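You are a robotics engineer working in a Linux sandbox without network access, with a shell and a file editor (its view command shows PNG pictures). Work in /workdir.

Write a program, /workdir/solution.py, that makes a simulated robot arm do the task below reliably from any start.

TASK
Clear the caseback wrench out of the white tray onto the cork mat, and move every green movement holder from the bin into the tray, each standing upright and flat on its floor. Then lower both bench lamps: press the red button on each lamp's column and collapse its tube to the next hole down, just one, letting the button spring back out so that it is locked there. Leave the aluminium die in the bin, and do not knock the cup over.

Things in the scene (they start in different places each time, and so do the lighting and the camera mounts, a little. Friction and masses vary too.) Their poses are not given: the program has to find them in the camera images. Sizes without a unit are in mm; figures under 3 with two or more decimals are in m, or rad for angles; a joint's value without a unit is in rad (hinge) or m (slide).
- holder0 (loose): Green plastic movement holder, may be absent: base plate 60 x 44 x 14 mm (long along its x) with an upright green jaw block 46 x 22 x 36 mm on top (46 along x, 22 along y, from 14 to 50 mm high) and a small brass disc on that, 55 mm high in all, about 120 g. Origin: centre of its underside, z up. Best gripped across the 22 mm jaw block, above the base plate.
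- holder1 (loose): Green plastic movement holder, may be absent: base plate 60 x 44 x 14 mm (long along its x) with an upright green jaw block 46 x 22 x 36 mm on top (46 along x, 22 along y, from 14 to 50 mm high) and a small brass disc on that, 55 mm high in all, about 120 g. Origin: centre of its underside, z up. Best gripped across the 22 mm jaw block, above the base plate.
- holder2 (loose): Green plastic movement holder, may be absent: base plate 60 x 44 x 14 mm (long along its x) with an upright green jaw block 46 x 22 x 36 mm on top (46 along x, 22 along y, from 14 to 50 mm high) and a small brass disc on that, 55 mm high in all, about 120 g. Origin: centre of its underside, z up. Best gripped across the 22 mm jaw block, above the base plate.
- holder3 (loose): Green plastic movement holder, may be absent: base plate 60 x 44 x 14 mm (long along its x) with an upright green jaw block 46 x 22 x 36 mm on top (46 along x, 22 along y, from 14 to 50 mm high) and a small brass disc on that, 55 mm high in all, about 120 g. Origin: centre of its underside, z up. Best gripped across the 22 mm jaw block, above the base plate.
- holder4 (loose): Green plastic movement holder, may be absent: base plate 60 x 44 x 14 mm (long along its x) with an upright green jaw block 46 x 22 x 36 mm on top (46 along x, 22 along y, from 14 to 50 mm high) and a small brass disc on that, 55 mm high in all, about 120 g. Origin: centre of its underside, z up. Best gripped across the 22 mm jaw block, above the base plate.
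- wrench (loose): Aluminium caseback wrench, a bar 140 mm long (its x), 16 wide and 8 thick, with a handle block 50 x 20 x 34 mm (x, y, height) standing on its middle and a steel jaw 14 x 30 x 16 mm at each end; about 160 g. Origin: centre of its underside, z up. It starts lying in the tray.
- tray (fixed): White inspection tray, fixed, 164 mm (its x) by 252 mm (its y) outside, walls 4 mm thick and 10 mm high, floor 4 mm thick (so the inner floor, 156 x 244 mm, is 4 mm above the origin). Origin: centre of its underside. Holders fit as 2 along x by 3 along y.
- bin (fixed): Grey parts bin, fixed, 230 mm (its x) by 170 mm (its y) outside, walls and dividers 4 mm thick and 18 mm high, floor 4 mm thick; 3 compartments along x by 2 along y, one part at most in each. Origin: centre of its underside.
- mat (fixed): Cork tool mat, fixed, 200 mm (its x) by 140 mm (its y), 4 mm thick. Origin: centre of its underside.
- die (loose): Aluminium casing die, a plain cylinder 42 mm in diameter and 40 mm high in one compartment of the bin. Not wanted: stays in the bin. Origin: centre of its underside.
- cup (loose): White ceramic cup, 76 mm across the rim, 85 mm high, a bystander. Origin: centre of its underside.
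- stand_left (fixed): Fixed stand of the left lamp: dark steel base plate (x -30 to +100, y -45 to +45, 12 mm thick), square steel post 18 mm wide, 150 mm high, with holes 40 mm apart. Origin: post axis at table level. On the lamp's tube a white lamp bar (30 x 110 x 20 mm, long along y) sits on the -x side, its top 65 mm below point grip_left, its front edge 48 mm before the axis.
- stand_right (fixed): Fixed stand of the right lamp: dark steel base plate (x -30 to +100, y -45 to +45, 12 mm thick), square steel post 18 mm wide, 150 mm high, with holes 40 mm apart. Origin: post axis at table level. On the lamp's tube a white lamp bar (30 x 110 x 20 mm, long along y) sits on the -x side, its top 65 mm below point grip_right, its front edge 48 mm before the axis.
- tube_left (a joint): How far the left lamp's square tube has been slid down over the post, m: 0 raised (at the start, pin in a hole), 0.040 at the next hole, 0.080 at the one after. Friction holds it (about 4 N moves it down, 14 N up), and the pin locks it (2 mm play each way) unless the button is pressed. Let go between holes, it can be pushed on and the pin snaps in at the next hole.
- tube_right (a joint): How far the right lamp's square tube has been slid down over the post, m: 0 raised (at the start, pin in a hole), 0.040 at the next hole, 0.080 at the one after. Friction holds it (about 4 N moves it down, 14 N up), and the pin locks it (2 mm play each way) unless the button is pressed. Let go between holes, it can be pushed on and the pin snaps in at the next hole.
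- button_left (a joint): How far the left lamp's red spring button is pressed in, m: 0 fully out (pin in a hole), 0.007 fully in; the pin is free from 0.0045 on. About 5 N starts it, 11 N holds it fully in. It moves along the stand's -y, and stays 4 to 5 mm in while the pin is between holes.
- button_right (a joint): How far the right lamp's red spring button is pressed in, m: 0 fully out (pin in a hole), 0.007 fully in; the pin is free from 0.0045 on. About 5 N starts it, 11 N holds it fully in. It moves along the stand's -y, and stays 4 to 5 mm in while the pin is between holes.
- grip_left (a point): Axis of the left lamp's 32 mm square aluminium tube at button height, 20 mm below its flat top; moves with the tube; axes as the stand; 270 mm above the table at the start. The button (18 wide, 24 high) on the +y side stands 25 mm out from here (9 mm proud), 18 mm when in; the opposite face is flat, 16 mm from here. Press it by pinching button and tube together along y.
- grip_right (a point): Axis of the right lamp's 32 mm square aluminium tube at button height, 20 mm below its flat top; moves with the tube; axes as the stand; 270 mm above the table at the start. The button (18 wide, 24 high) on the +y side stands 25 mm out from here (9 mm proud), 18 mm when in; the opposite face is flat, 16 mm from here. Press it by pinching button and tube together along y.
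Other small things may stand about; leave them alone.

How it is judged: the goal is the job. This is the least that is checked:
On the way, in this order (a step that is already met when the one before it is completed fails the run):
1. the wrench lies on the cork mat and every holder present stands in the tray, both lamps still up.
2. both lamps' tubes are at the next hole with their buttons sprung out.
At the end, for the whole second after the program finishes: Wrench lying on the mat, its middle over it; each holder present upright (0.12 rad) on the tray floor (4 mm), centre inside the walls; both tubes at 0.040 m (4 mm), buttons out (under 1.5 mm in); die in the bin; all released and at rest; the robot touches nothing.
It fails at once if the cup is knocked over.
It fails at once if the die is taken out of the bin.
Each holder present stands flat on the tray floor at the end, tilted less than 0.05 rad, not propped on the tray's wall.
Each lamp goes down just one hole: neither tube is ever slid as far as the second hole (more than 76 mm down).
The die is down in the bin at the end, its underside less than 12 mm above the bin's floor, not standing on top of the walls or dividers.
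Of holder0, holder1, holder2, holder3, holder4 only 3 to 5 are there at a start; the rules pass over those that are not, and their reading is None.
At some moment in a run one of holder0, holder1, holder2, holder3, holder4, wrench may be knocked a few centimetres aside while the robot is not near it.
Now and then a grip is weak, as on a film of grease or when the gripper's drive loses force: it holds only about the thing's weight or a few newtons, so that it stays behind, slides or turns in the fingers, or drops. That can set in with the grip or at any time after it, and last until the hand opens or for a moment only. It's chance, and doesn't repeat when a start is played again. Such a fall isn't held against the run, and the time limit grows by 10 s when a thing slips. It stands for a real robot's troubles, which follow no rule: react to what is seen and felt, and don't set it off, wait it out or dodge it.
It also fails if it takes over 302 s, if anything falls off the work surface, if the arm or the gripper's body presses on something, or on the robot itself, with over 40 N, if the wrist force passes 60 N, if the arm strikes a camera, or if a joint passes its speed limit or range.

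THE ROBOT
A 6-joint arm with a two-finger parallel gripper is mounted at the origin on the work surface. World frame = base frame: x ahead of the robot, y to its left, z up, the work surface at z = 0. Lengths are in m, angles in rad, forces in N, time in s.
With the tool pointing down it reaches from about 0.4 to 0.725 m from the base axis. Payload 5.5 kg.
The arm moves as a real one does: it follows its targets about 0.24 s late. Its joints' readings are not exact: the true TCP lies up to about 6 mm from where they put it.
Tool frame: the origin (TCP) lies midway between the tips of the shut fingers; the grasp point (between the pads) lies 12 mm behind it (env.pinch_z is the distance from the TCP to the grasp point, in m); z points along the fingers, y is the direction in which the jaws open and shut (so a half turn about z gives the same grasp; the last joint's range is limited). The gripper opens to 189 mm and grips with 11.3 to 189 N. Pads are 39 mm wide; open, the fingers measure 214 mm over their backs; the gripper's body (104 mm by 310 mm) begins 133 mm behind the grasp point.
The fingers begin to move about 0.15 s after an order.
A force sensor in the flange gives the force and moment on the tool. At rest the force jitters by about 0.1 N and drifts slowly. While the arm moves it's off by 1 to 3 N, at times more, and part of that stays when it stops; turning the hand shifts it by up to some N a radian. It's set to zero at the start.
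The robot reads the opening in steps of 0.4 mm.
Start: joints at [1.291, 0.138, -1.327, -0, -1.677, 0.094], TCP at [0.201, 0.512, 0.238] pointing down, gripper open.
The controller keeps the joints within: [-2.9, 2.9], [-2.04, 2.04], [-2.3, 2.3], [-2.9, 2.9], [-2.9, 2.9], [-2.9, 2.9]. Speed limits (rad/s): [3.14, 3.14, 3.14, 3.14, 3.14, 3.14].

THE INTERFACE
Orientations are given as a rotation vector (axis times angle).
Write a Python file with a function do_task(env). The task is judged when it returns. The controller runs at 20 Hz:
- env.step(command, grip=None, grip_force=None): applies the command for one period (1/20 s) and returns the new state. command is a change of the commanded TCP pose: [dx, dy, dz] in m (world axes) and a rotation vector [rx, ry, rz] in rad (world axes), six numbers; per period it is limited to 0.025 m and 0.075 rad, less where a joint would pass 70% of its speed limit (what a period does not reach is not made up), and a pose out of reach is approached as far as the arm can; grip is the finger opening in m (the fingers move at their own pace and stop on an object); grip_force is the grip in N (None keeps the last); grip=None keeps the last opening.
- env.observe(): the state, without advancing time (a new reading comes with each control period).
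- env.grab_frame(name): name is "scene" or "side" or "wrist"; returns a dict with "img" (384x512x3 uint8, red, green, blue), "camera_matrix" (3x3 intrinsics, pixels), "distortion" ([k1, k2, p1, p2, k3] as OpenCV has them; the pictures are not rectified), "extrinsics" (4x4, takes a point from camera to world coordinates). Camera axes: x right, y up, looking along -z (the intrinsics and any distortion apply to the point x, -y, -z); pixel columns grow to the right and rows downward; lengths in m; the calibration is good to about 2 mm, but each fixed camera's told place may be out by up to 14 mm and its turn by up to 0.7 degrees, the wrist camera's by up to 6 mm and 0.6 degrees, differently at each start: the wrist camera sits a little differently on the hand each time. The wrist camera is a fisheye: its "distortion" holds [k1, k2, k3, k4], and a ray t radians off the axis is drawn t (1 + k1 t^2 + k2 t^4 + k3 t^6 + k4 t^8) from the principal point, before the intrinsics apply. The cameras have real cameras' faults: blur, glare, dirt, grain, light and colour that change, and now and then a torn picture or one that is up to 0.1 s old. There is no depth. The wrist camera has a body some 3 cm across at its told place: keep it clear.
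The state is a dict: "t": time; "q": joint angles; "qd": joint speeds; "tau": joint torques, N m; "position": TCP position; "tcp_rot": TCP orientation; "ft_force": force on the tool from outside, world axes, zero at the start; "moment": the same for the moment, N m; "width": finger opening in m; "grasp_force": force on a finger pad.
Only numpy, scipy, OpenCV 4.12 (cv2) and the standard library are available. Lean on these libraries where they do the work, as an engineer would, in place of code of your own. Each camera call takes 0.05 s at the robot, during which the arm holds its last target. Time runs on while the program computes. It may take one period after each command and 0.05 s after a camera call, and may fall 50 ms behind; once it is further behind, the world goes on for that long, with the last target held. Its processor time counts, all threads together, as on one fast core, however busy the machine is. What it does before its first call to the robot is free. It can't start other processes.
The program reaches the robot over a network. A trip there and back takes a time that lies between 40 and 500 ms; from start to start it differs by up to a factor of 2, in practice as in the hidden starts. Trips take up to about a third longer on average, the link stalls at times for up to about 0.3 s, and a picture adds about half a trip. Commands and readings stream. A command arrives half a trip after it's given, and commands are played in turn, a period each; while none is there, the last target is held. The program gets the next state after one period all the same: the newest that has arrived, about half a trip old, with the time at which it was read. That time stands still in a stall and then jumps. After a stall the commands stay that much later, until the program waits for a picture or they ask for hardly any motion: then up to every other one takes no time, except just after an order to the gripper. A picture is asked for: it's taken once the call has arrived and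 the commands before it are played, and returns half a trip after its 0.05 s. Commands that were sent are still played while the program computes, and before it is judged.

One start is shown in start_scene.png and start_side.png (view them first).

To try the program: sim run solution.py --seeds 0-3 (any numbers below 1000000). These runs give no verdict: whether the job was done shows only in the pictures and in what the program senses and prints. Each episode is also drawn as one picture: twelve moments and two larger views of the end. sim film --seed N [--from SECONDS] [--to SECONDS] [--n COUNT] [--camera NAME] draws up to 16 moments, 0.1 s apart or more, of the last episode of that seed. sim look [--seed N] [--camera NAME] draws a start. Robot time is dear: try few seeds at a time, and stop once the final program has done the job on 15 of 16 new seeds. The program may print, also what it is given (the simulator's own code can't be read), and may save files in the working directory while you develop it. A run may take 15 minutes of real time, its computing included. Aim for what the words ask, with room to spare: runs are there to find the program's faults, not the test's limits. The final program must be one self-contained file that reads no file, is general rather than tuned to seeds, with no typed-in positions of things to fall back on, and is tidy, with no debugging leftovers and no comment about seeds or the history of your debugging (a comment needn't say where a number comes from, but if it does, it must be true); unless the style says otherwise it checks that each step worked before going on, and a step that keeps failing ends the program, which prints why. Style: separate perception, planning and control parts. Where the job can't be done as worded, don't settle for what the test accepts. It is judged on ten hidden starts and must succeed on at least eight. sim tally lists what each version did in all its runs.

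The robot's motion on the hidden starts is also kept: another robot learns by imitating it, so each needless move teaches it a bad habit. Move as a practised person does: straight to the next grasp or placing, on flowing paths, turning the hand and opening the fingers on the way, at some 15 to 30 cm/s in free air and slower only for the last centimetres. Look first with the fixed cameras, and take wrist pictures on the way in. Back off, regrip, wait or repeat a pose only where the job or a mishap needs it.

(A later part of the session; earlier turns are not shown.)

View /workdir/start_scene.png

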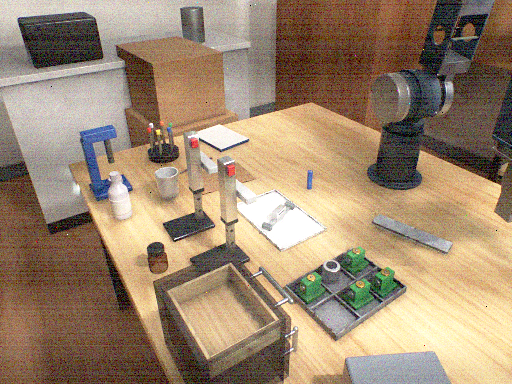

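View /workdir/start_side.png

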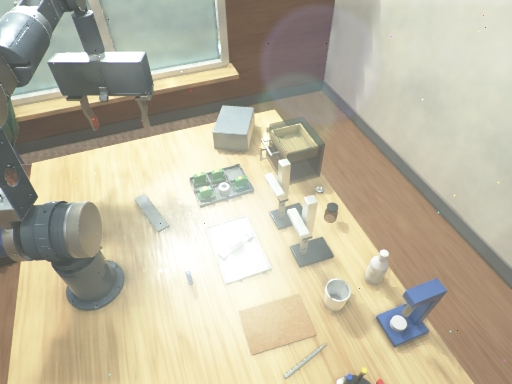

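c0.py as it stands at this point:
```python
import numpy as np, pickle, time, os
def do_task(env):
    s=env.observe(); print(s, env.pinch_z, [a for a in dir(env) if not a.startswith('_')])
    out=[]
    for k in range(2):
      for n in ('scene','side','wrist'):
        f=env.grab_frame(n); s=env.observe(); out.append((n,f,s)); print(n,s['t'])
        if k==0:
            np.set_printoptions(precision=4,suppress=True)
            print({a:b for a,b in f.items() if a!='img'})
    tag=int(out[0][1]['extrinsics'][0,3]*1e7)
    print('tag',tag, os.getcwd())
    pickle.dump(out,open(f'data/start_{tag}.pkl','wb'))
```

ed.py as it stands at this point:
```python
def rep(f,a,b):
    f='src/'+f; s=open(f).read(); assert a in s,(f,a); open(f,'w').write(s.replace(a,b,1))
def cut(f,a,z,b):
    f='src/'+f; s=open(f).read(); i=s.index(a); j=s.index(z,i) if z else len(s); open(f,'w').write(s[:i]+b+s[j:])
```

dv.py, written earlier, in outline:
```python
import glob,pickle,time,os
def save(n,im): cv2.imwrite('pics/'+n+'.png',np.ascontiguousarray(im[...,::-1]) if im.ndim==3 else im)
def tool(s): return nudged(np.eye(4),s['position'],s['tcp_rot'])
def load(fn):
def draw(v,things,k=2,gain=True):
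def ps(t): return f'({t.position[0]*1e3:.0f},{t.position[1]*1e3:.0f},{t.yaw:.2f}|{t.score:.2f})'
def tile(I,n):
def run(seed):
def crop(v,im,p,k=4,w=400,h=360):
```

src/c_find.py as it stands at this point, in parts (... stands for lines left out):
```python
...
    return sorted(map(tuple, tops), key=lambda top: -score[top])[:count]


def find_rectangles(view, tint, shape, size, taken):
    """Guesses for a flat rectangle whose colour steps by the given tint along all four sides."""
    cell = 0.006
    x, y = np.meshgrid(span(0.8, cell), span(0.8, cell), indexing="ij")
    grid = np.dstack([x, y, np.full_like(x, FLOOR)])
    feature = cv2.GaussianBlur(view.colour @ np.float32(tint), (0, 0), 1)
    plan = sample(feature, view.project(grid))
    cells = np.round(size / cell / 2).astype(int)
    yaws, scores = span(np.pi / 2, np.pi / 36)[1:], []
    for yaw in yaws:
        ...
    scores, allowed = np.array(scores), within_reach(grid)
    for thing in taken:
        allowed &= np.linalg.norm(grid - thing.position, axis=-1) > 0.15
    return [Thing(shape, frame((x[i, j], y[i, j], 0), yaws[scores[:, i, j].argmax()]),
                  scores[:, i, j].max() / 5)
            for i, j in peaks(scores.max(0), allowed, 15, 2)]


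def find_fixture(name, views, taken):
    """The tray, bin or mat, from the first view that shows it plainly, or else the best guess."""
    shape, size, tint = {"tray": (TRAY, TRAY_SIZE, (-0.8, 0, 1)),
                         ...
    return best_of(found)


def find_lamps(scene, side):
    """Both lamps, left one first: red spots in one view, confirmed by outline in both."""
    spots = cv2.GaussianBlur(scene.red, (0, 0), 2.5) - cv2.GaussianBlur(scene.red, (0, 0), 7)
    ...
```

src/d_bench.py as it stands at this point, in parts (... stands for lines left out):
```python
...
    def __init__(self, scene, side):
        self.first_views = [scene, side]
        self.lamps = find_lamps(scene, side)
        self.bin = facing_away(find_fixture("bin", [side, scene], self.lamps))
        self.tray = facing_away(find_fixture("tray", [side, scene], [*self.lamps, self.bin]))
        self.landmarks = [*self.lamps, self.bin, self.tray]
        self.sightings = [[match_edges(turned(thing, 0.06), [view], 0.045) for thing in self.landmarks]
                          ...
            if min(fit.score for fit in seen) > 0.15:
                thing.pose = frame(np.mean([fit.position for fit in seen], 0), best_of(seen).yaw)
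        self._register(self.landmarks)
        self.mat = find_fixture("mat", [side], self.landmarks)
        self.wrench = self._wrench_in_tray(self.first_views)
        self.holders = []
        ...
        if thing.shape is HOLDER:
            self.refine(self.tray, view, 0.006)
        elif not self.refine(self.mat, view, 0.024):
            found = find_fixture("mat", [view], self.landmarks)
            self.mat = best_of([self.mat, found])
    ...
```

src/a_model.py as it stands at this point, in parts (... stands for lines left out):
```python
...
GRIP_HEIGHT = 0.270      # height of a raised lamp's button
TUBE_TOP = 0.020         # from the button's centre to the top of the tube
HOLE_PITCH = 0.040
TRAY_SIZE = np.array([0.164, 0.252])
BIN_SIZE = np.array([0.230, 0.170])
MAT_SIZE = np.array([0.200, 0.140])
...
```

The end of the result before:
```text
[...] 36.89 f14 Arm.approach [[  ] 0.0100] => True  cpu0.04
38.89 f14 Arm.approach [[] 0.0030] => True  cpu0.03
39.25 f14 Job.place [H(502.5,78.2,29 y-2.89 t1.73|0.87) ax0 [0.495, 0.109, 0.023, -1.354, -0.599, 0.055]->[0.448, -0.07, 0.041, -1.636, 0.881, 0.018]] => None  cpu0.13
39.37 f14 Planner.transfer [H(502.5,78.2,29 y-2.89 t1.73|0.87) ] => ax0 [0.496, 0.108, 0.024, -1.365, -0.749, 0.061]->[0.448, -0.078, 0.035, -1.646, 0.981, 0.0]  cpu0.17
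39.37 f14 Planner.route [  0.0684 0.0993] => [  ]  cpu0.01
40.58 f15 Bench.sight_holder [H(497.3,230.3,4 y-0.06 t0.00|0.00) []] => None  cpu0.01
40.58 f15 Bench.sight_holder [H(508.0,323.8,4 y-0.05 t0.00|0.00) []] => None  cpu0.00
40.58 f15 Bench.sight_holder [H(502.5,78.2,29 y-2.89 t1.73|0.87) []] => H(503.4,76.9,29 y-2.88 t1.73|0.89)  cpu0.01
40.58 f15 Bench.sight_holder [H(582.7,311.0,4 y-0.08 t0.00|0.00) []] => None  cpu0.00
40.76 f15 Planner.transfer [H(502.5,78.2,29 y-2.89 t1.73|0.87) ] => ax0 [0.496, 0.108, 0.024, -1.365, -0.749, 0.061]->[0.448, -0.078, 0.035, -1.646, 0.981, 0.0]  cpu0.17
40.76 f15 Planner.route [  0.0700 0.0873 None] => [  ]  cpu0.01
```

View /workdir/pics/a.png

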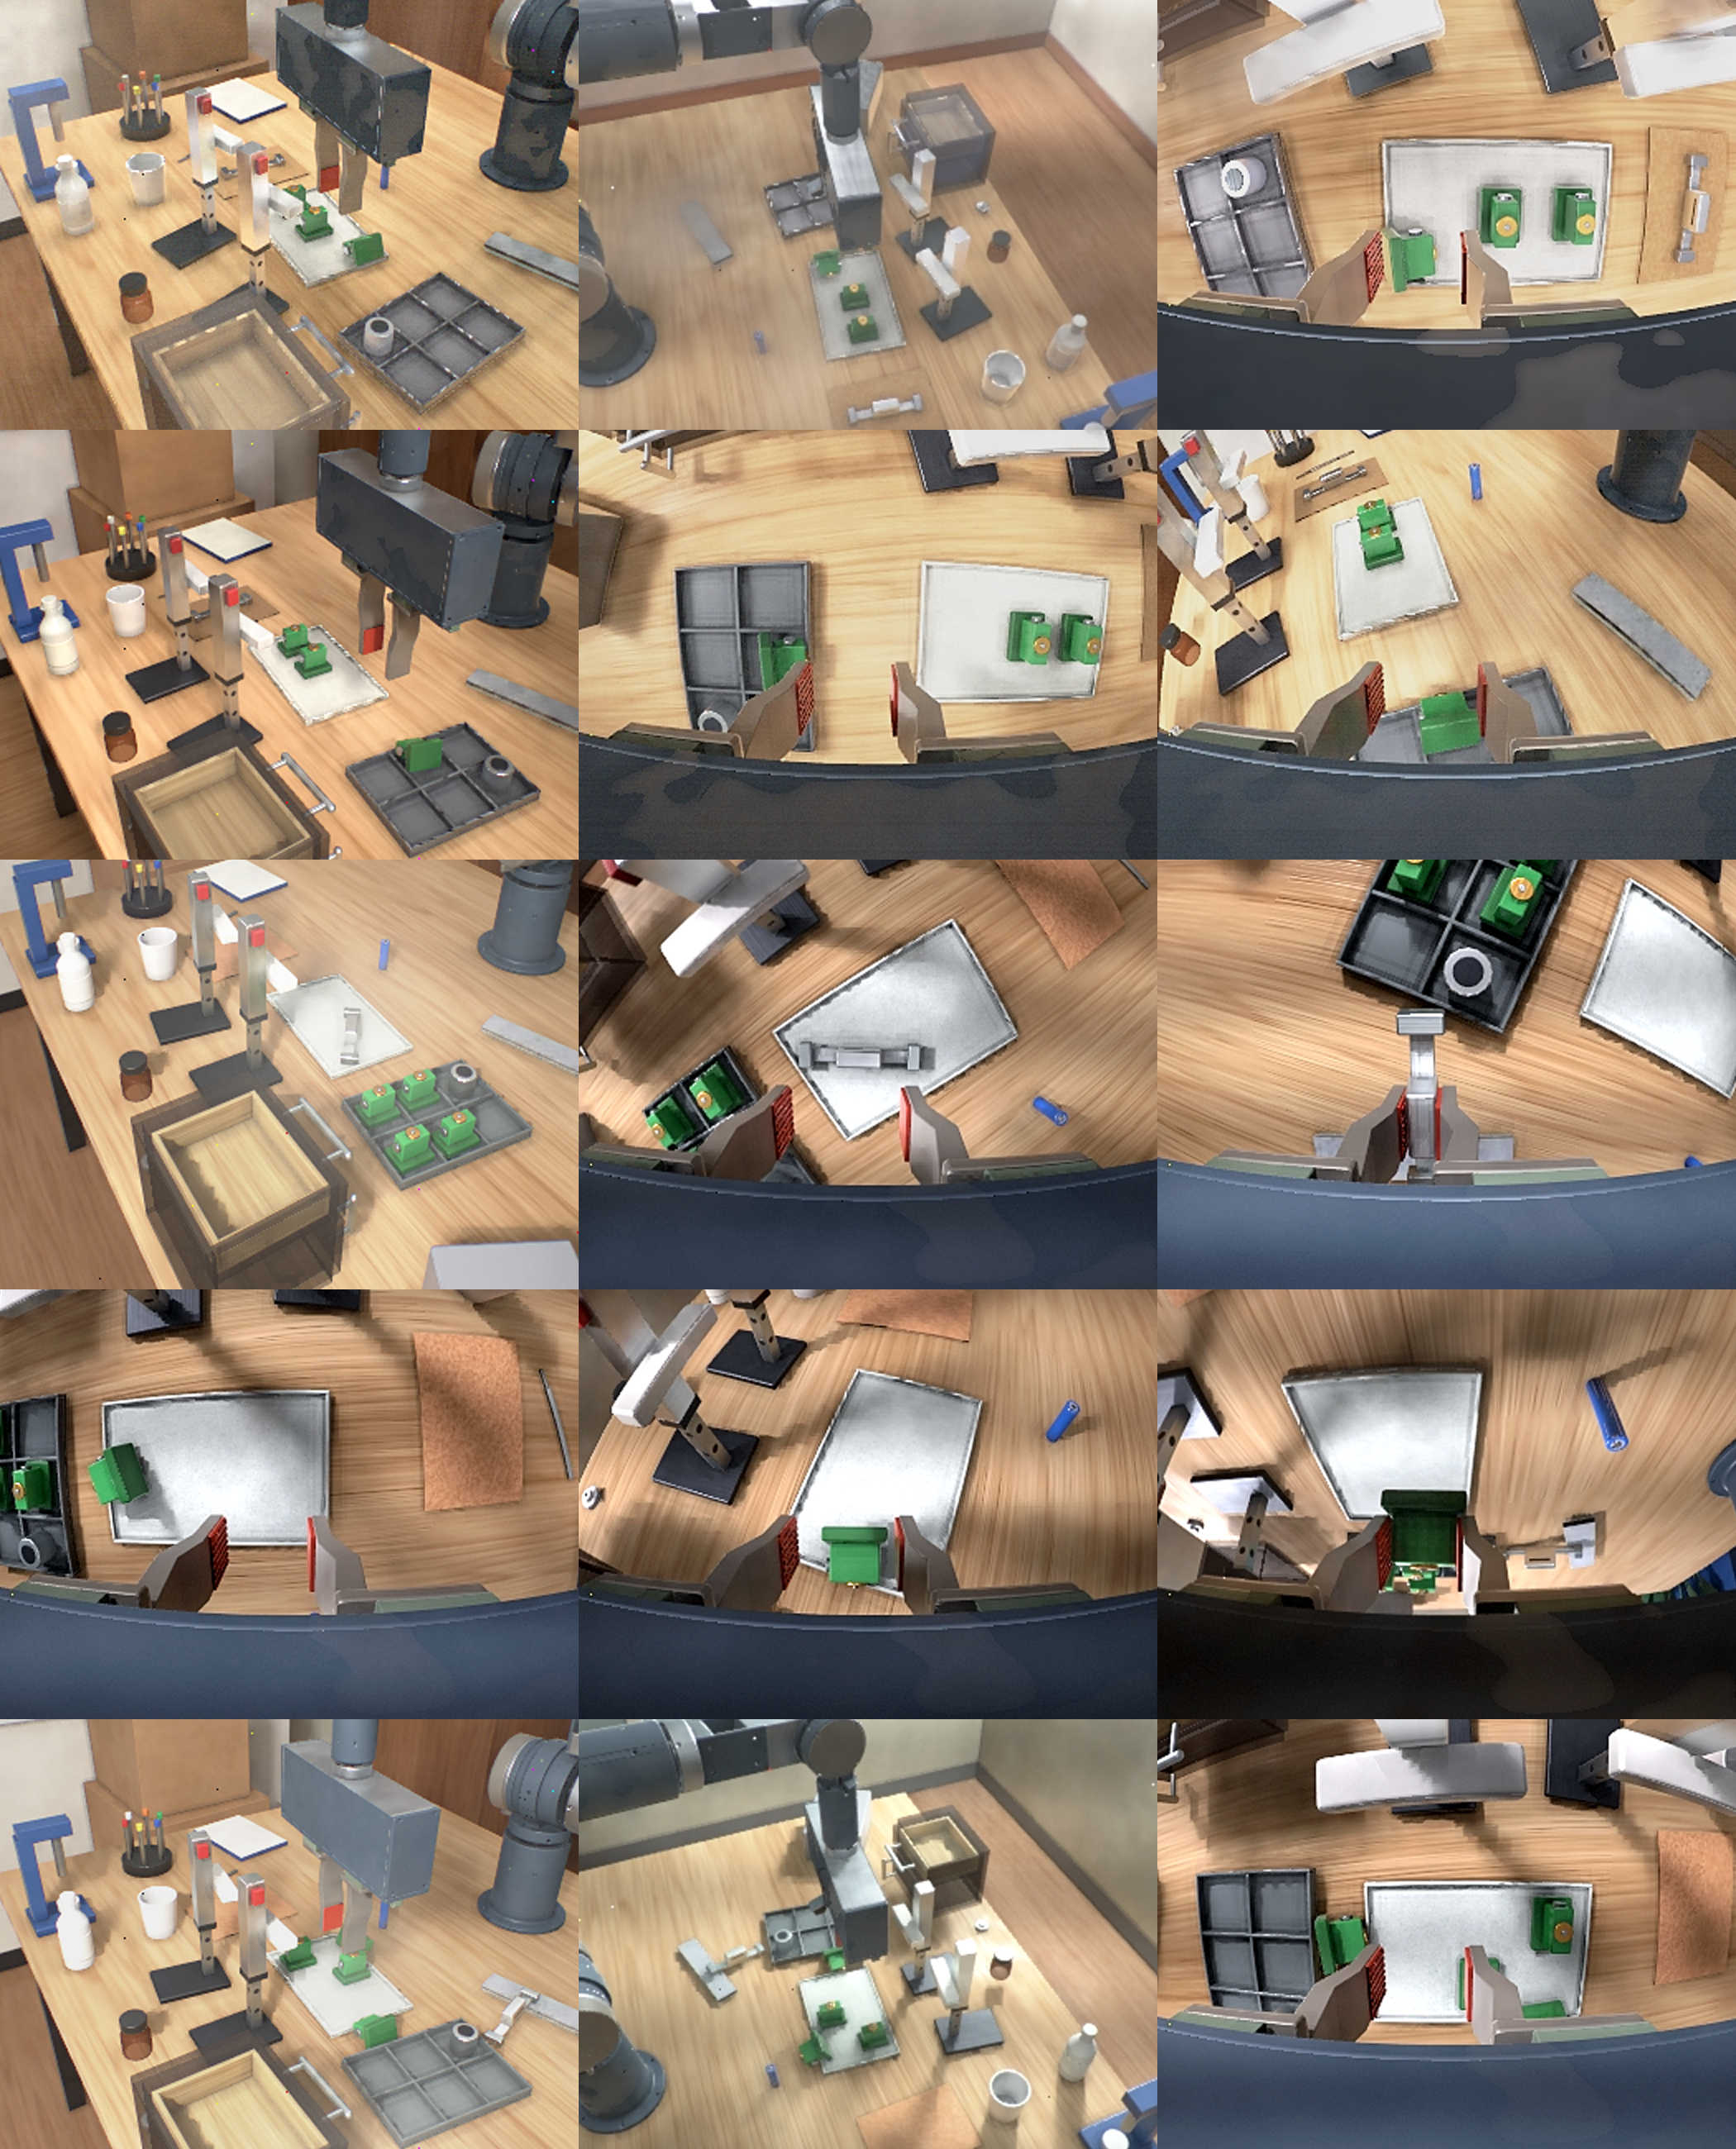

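```bash
cd /workdir; cat > c0.py <<'E'
import numpy as np, pickle
def do_task(env):
    out=[(n,env.grab_frame(n),env.observe()) for n in ('scene','side','wrist')]
    pickle.dump(out,open(f"data/st{int(out[0][1]['extrinsics'][0,3]*1e7)}.pkl",'wb'))
E
sim run c0.py --seeds 100-123 | tail -1
python3 - <<'E'
from ed import *
rep('c_find.py',"def find_rectangles(view, tint, shape, size, taken):","def find_rectangles(view, tint, shape, taken):")
rep('c_find.py',"    plan = sample(feature, view.project(grid))\n    cells = np.round(size / cell / 2).astype(int)","    plan = sample(feature, np.clip(view.project(grid), 0, np.array(feature.shape[::-1]) - 1))\n    cells = np.round(shape.high.max(0) / cell).astype(int)")
rep('c_find.py',"allowed, 15, 2)","allowed, 15, 3)")
rep('c_find.py',"""yaws[scores[:, i, j].argmax()]),
                  scores[:, i, j].max() / 5)""","yaws[scores[:, i, j].argmax()]))")
cut('c_find.py',"def find_fixture","def find_lamps",'''# How each fixture's log red, green and blue set it off from the wood: whiter, darker, browner.
TINTS = {TRAY: (-0.6, 0, 1), BIN: (-1, 0, 0.5), MAT: (0.7, -0.2, -0.8)}


def rim_contrast(fixture, view, others=()):
    """The step in tint across a fixture's outline that most of the visible outline reaches."""
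    half = fixture.shape.high.max(0)
    inner, outer = [], []
    for axis, sign, along in product((0, 1), (-1, 1), np.linspace(-0.85, 0.85, 10)):
        normal = sign * np.eye(3)[axis]
        point = half * (normal + along * np.eye(3)[1 - axis] + UP / 2)
        inner.append(point - 0.012 * normal)
        outer.append(point + 0.016 * normal)
    points = to_world(fixture.pose, [inner, outer])
    seen = view.sees(points[0], others) & view.sees(points[1], others)
    if seen.mean() < 0.4:
        return 0.0
    inside, outside = sample(view.colour, view.project(points)) @ TINTS[fixture.shape]
    return float(np.percentile((inside - outside)[seen], 25))


def find_fixture(shape, views, taken):
    """The tray, bin or mat, from the first view that shows it plainly, or else the best guess."""
    found = []
    for view in views:
        for guess in find_rectangles(view, TINTS[shape], shape, taken):
            fit = match_edges(turned(guess, 0.06), [view], 0.012, taken)
            found.append(replace(fit, score=min(fit.score, 4 * rim_contrast(fit, view, taken))))
            if found[-1].score > 0.3:
                return found[-1]
    return best_of(found)


''')
rep('d_bench.py','find_fixture("bin"','find_fixture(BIN');rep('d_bench.py','find_fixture("tray"','find_fixture(TRAY')
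rep('d_bench.py','find_fixture("mat", [side]','find_fixture(MAT, [side, scene]');rep('d_bench.py','find_fixture("mat"','find_fixture(MAT')
cut('a_model.py',"TRAY_SIZE =","HOLDER =",'''
TRAY = open_box(0.164, 0.252, 0.010)
BIN = open_box(0.230, 0.170, 0.018, 3, 2)
MAT = Shape(block(0.200, 0.140, 0, FLOOR))
''')
E
cat > t7.py <<'E'
from dv import *
I=[];P=[]
for fn in sorted(glob.glob('data/[svr]*.pkl')):
    if fn in ['data/r%d.pkl'%i for i in range(9)]+['data/s5.pkl']: continue
    V=load(fn); sc,sd,wr=[[v for v in V if v.name==n][0] for n in ('scene','side','wrist')]
    T=wr.hand.pose; wr.hand=None; p=find_pads(wr,T,wr.s['width']); D=np.linalg.inv(T)@p.pose; P.append([*D[:3,3]*1e3,np.degrees(D[1,0]),p.score])
    t0=time.time(); b=Bench(sc,sd); dt=time.time()-t0
    print(len(I),fn[5:-4],b.plausible,round(dt,1),*[ps(t) for t in [*b.landmarks,b.mat,b.wrench,b.die]],len(b.holders),[round(rim_contrast(b.mat,v,b.lamps),2) for v in (sc,sd)])
    im=draw(sd,[*b.landmarks,b.mat,b.die,*b.loose],2)[270:,330:730].copy(); cv2.putText(im,str(len(I)),(5,20),0,.7,(255,0,0),2); I.append(im)
P=np.array(P);print(P.mean(0),P.std(0),P.min(0),P.max(0))
save('a',tile(I[:18],6));save('b',tile(I[18:36],6))
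E
python3 t7.py
```

View /workdir/pics/a.png

View /workdir/pics/b.png

```text
24 run
0 r10 False 0.9 (689,78,0.23|0.40) (672,-128,0.20|0.60) (504,287,0.10|0.40) (508,-31,-0.09|0.58) (475,135,-0.04|0.06) (508,13,0.98|0.31) (583,256,0.09|0.85) 3 [0.0, 0.01]
1 r11 True 0.8 (694,36,0.13|0.38) (690,-161,0.03|0.52) (485,298,-0.10|0.32) (484,-34,-0.12|0.37) (528,-317,0.01|0.32) (486,-66,0.48|0.24) (416,352,-0.17|0.61) 3 [0.0, 0.08]
2 r12 True 0.9 (674,43,-0.04|0.48) (678,-125,-0.17|0.62) (493,279,-0.13|0.47) (485,5,-0.07|0.62) (516,-292,0.01|0.18) (491,57,0.91|0.25) (418,254,-0.12|0.69) 4 [0.0, 0.04]
3 s0 False 0.9 (686,17,-0.19|0.36) (681,-162,-0.04|0.46) (508,304,0.07|0.45) (487,-47,-0.12|0.63) (492,-305,-0.16|0.14) (480,-90,0.63|0.16) (433,343,0.08|0.69) 4 [0.05, 0.04]
4 s1 True 0.9 (690,64,-0.03|0.43) (679,-162,-0.17|0.58) (502,279,-0.02|0.50) (503,-3,0.10|0.62) (509,-327,0.01|0.25) (508,-29,1.18|0.31) (503,241,0.04|0.75) 4 [0.0, 0.06]
5 s2 True 0.9 (695,76,0.06|0.41) (703,-126,-0.16|0.58) (519,312,-0.12|0.41) (499,-23,-0.11|0.73) (500,-278,-0.11|0.21) (496,-21,0.79|0.25) (525,353,-0.14|0.73) 3 [0.05, 0.02]
6 s3 True 0.7 (690,51,0.20|0.40) (681,-151,-0.11|0.55) (491,277,-0.10|0.41) (489,-46,-0.00|0.49) (517,-326,-0.00|0.49) (484,11,0.44|0.23) (562,232,-0.11|0.71) 3 [0.0, 0.12]
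7 s4 True 0.9 (677,56,-0.07|0.34) (687,-142,0.06|0.49) (499,266,-0.08|0.49) (498,-34,-0.11|0.43) (512,-321,-0.01|0.31) (506,18,0.05|0.15) (571,226,-0.09|0.62) 4 [0.0, 0.08]
8 st10416653 True 0.9 (682,58,0.06|0.40) (685,-142,-0.08|0.58) (500,300,0.05|0.46) (515,-23,-0.00|0.61) (479,-314,-0.08|0.25) (517,15,0.90|0.18) (423,353,0.02|0.55) 4 [0.05, 0.06]
9 st10418530 True 0.9 (697,19,-0.24|0.66) (686,-175,0.10|0.63) (525,255,-0.09|0.69) (508,-67,-0.02|0.71) (486,-340,-0.14|0.21) (505,-95,0.17|0.29) (458,294,-0.08|0.68) 3 [0.03, 0.05]
10 st10433182 True 0.9 (699,32,-0.01|0.38) (683,-152,-0.23|0.58) (528,283,-0.14|0.46) (513,-49,-0.08|0.64) (528,-303,0.03|0.27) (514,-38,0.93|0.23) (535,326,-0.18|0.94) 4 [0.0, 0.07]
11 st10446235 True 0.7 (681,85,-0.21|0.50) (670,-179,0.07|0.58) (514,276,0.05|0.46) (483,-40,0.09|0.53) (502,-313,0.08|0.34) (484,-93,0.56|0.23) (594,246,0.06|0.88) 3 [0.08, 0.08]
12 st10449431 False 0.8 (698,44,0.04|0.35) (688,-152,0.06|0.52) (514,254,0.14|0.33) (514,-3,-0.08|0.56) (504,-300,0.09|0.06) (521,42,0.14|0.12) (448,205,0.12|0.56) 4 [0.01, 0.02]
13 st10503069 True 1.0 (673,17,-0.01|0.40) (676,-178,0.15|0.49) (493,258,0.02|0.37) (493,-14,-0.03|0.45) (496,-339,0.06|0.29) (493,-2,0.50|0.16) (418,301,0.05|0.56) 4 [0.1, 0.07]
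14 st10523417 True 1.0 (696,55,0.05|0.31) (685,-161,-0.27|0.49) (508,312,-0.04|0.53) (498,-28,0.01|0.35) (482,-312,0.03|0.38) (498,-50,0.69|0.12) (510,350,-0.02|0.67) 3 [0.09, 0.11]
15 st10542854 True 0.9 (682,47,0.22|0.45) (682,-151,-0.22|0.66) (522,268,0.14|0.48) (490,-48,0.03|0.53) (491,-317,0.06|0.32) (492,-44,0.60|0.23) (529,223,0.12|0.75) 3 [0.12, 0.07]
16 st10572209 False 0.9 (696,33,0.04|0.49) (693,-178,0.01|0.60) (489,307,-0.07|0.48) (499,-56,-0.09|0.68) (486,-276,1.48|0.08) (493,-95,0.60|0.16) (567,337,-0.08|0.78) 5 [-0.0, 0.03]
17 st10587929 True 0.8 (674,67,0.17|0.40) (684,-171,-0.22|0.51) (505,276,-0.05|0.46) (503,-49,-0.05|0.66) (475,-314,-0.07|0.29) (504,-95,0.83|0.12) (505,230,-0.09|0.45) 3 [0.09, 0.07]
18 st10592157 False 0.9 (683,29,-0.15|0.51) (676,-179,0.19|0.61) (490,267,0.12|0.49) (502,-18,-0.04|0.66) (487,-315,0.01|0.16) (495,-14,0.96|0.23) (411,298,0.10|0.82) 4 [0.04, 0.04]
19 st10610560 True 0.9 (672,20,-0.07|0.45) (672,-195,0.17|0.58) (498,277,-0.05|0.43) (498,-64,0.05|0.50) (522,-319,-0.01|0.21) (497,-105,0.36|0.21) (426,239,-0.05|0.88) 4 [0.0, 0.05]
20 st10634196 True 0.8 (675,55,-0.08|0.49) (668,-184,0.23|0.62) (511,266,-0.14|0.50) (503,-16,-0.09|0.60) (496,-307,0.12|0.22) (500,-65,0.04|0.19) (581,213,-0.16|0.92) 5 [0.04, 0.05]
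21 st10657196 False 0.9 (689,37,0.24|0.51) (690,-181,-0.05|0.63) (507,300,-0.00|0.53) (498,-45,0.04|0.70) (518,-324,-0.15|0.10) (499,-1,0.29|0.34) (510,258,0.01|0.76) 3 [-0.02, 0.02]
22 st10664731 True 0.9 (692,48,0.13|0.49) (693,-166,0.05|0.60) (511,286,-0.00|0.52) (496,7,-0.04|0.62) (504,-278,-0.01|0.17) (495,-38,0.82|0.28) (438,333,-0.08|0.82) 4 [0.04, 0.03]
23 st10693774 True 0.8 (676,26,0.12|0.42) (686,-143,0.21|0.56) (495,306,-0.08|0.39) (477,-52,0.05|0.51) (469,-312,0.04|0.38) (482,-90,0.90|0.34) (565,257,-0.09|0.93) 5 [0.09, 0.11]
24 st10710785 True 0.7 (700,75,-0.12|0.51) (694,-150,-0.19|0.66) (507,291,0.01|0.65) (485,-7,0.10|0.60) (487,-318,-0.10|0.37) (487,13,1.04|0.42) (433,242,0.04|0.90) 3 [0.09, 0.11]
25 st10740346 True 0.9 (692,9,0.09|0.37) (691,-159,0.07|0.55) (483,253,-0.02|0.43) (506,-39,0.08|0.75) (487,-336,-0.10|0.25) (506,-52,0.46|0.19) (412,303,-0.03|0.73) 5 [0.02, 0.06]
26 st10741098 True 0.9 (705,53,0.00|0.39) (681,-153,0.13|0.58) (489,274,-0.07|0.40) (489,-20,-0.13|0.66) (490,-323,0.09|0.19) (484,-41,0.75|0.22) (420,322,-0.08|0.86) 5 [-0.0, 0.05]
27 st10753458 True 0.9 (676,23,0.23|0.39) (679,-171,0.21|0.57) (505,259,0.15|0.49) (503,-32,0.06|0.59) (486,-306,-0.08|0.20) (501,21,0.40|0.17) (500,300,0.14|0.56) 5 [0.07, 0.05]
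28 st10758741 True 1.1 (694,43,0.23|0.48) (693,-185,0.10|0.58) (512,270,0.03|0.53) (485,-33,-0.04|0.50) (530,-329,-0.04|0.25) (489,-71,0.07|0.22) (584,309,-0.00|0.75) 3 [0.0, 0.06]
29 st10763504 True 0.9 (685,66,-0.02|0.45) (669,-175,0.02|0.52) (492,299,-0.04|0.35) (497,-16,-0.10|0.52) (497,-304,0.01|0.35) (500,-41,-0.05|0.13) (565,255,-0.06|0.61) 3 [0.02, 0.09]
30 st10832427 False 0.9 (680,40,0.01|0.35) (684,-172,-0.01|0.44) (520,284,0.13|0.42) (495,-31,-0.11|0.53) (505,-335,-0.06|0.14) (506,24,0.32|0.12) (450,236,0.11|0.67) 5 [0.0, 0.03]
31 st10840303 True 0.8 (689,16,0.03|0.44) (683,-174,-0.08|0.62) (498,300,-0.03|0.52) (512,-43,0.02|0.57) (531,-332,0.07|0.31) (513,-59,0.38|0.20) (426,350,0.04|0.77) 3 [0.0, 0.08]
32 v5 True 0.8 (687,72,0.17|0.43) (681,-165,-0.22|0.57) (480,280,-0.12|0.54) (502,-14,-0.06|0.38) (469,-308,-0.07|0.43) (504,-41,0.12|0.21) (403,254,-0.13|0.81) 5 [0.06, 0.11]
33 v6 True 0.8 (684,77,0.13|0.39) (681,-173,-0.04|0.51) (539,296,-0.06|0.53) (507,-33,-0.04|0.61) (521,-324,0.10|0.26) (506,-78,0.57|0.23) (464,261,-0.07|0.62) 4 [0.0, 0.07]
34 v7 False 0.8 (673,52,0.05|0.40) (687,-133,0.25|0.58) (484,313,0.09|0.43) (490,3,-0.06|0.60) (510,-309,-0.07|0.13) (485,-36,0.08|0.15) (562,285,0.11|0.91) 4 [0.0, 0.03]
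35 v8 True 0.8 (682,18,-0.06|0.42) (678,-166,0.06|0.58) (527,271,-0.05|0.48) (494,-10,0.06|0.61) (477,-326,-0.09|0.33) (500,-52,0.45|0.11) (531,315,-0.12|0.67) 5 [0.14, 0.08]
[ 1.2478 -1.2328  0.8034 -0.1302  0.9452] [2.882  2.2619 2.8118 0.4231 0.1485] [-4.8193 -5.7277 -4.0843 -0.9487  0.353 ] [6.9969 4.2903 6.5963 0.7191 1.2908]
```

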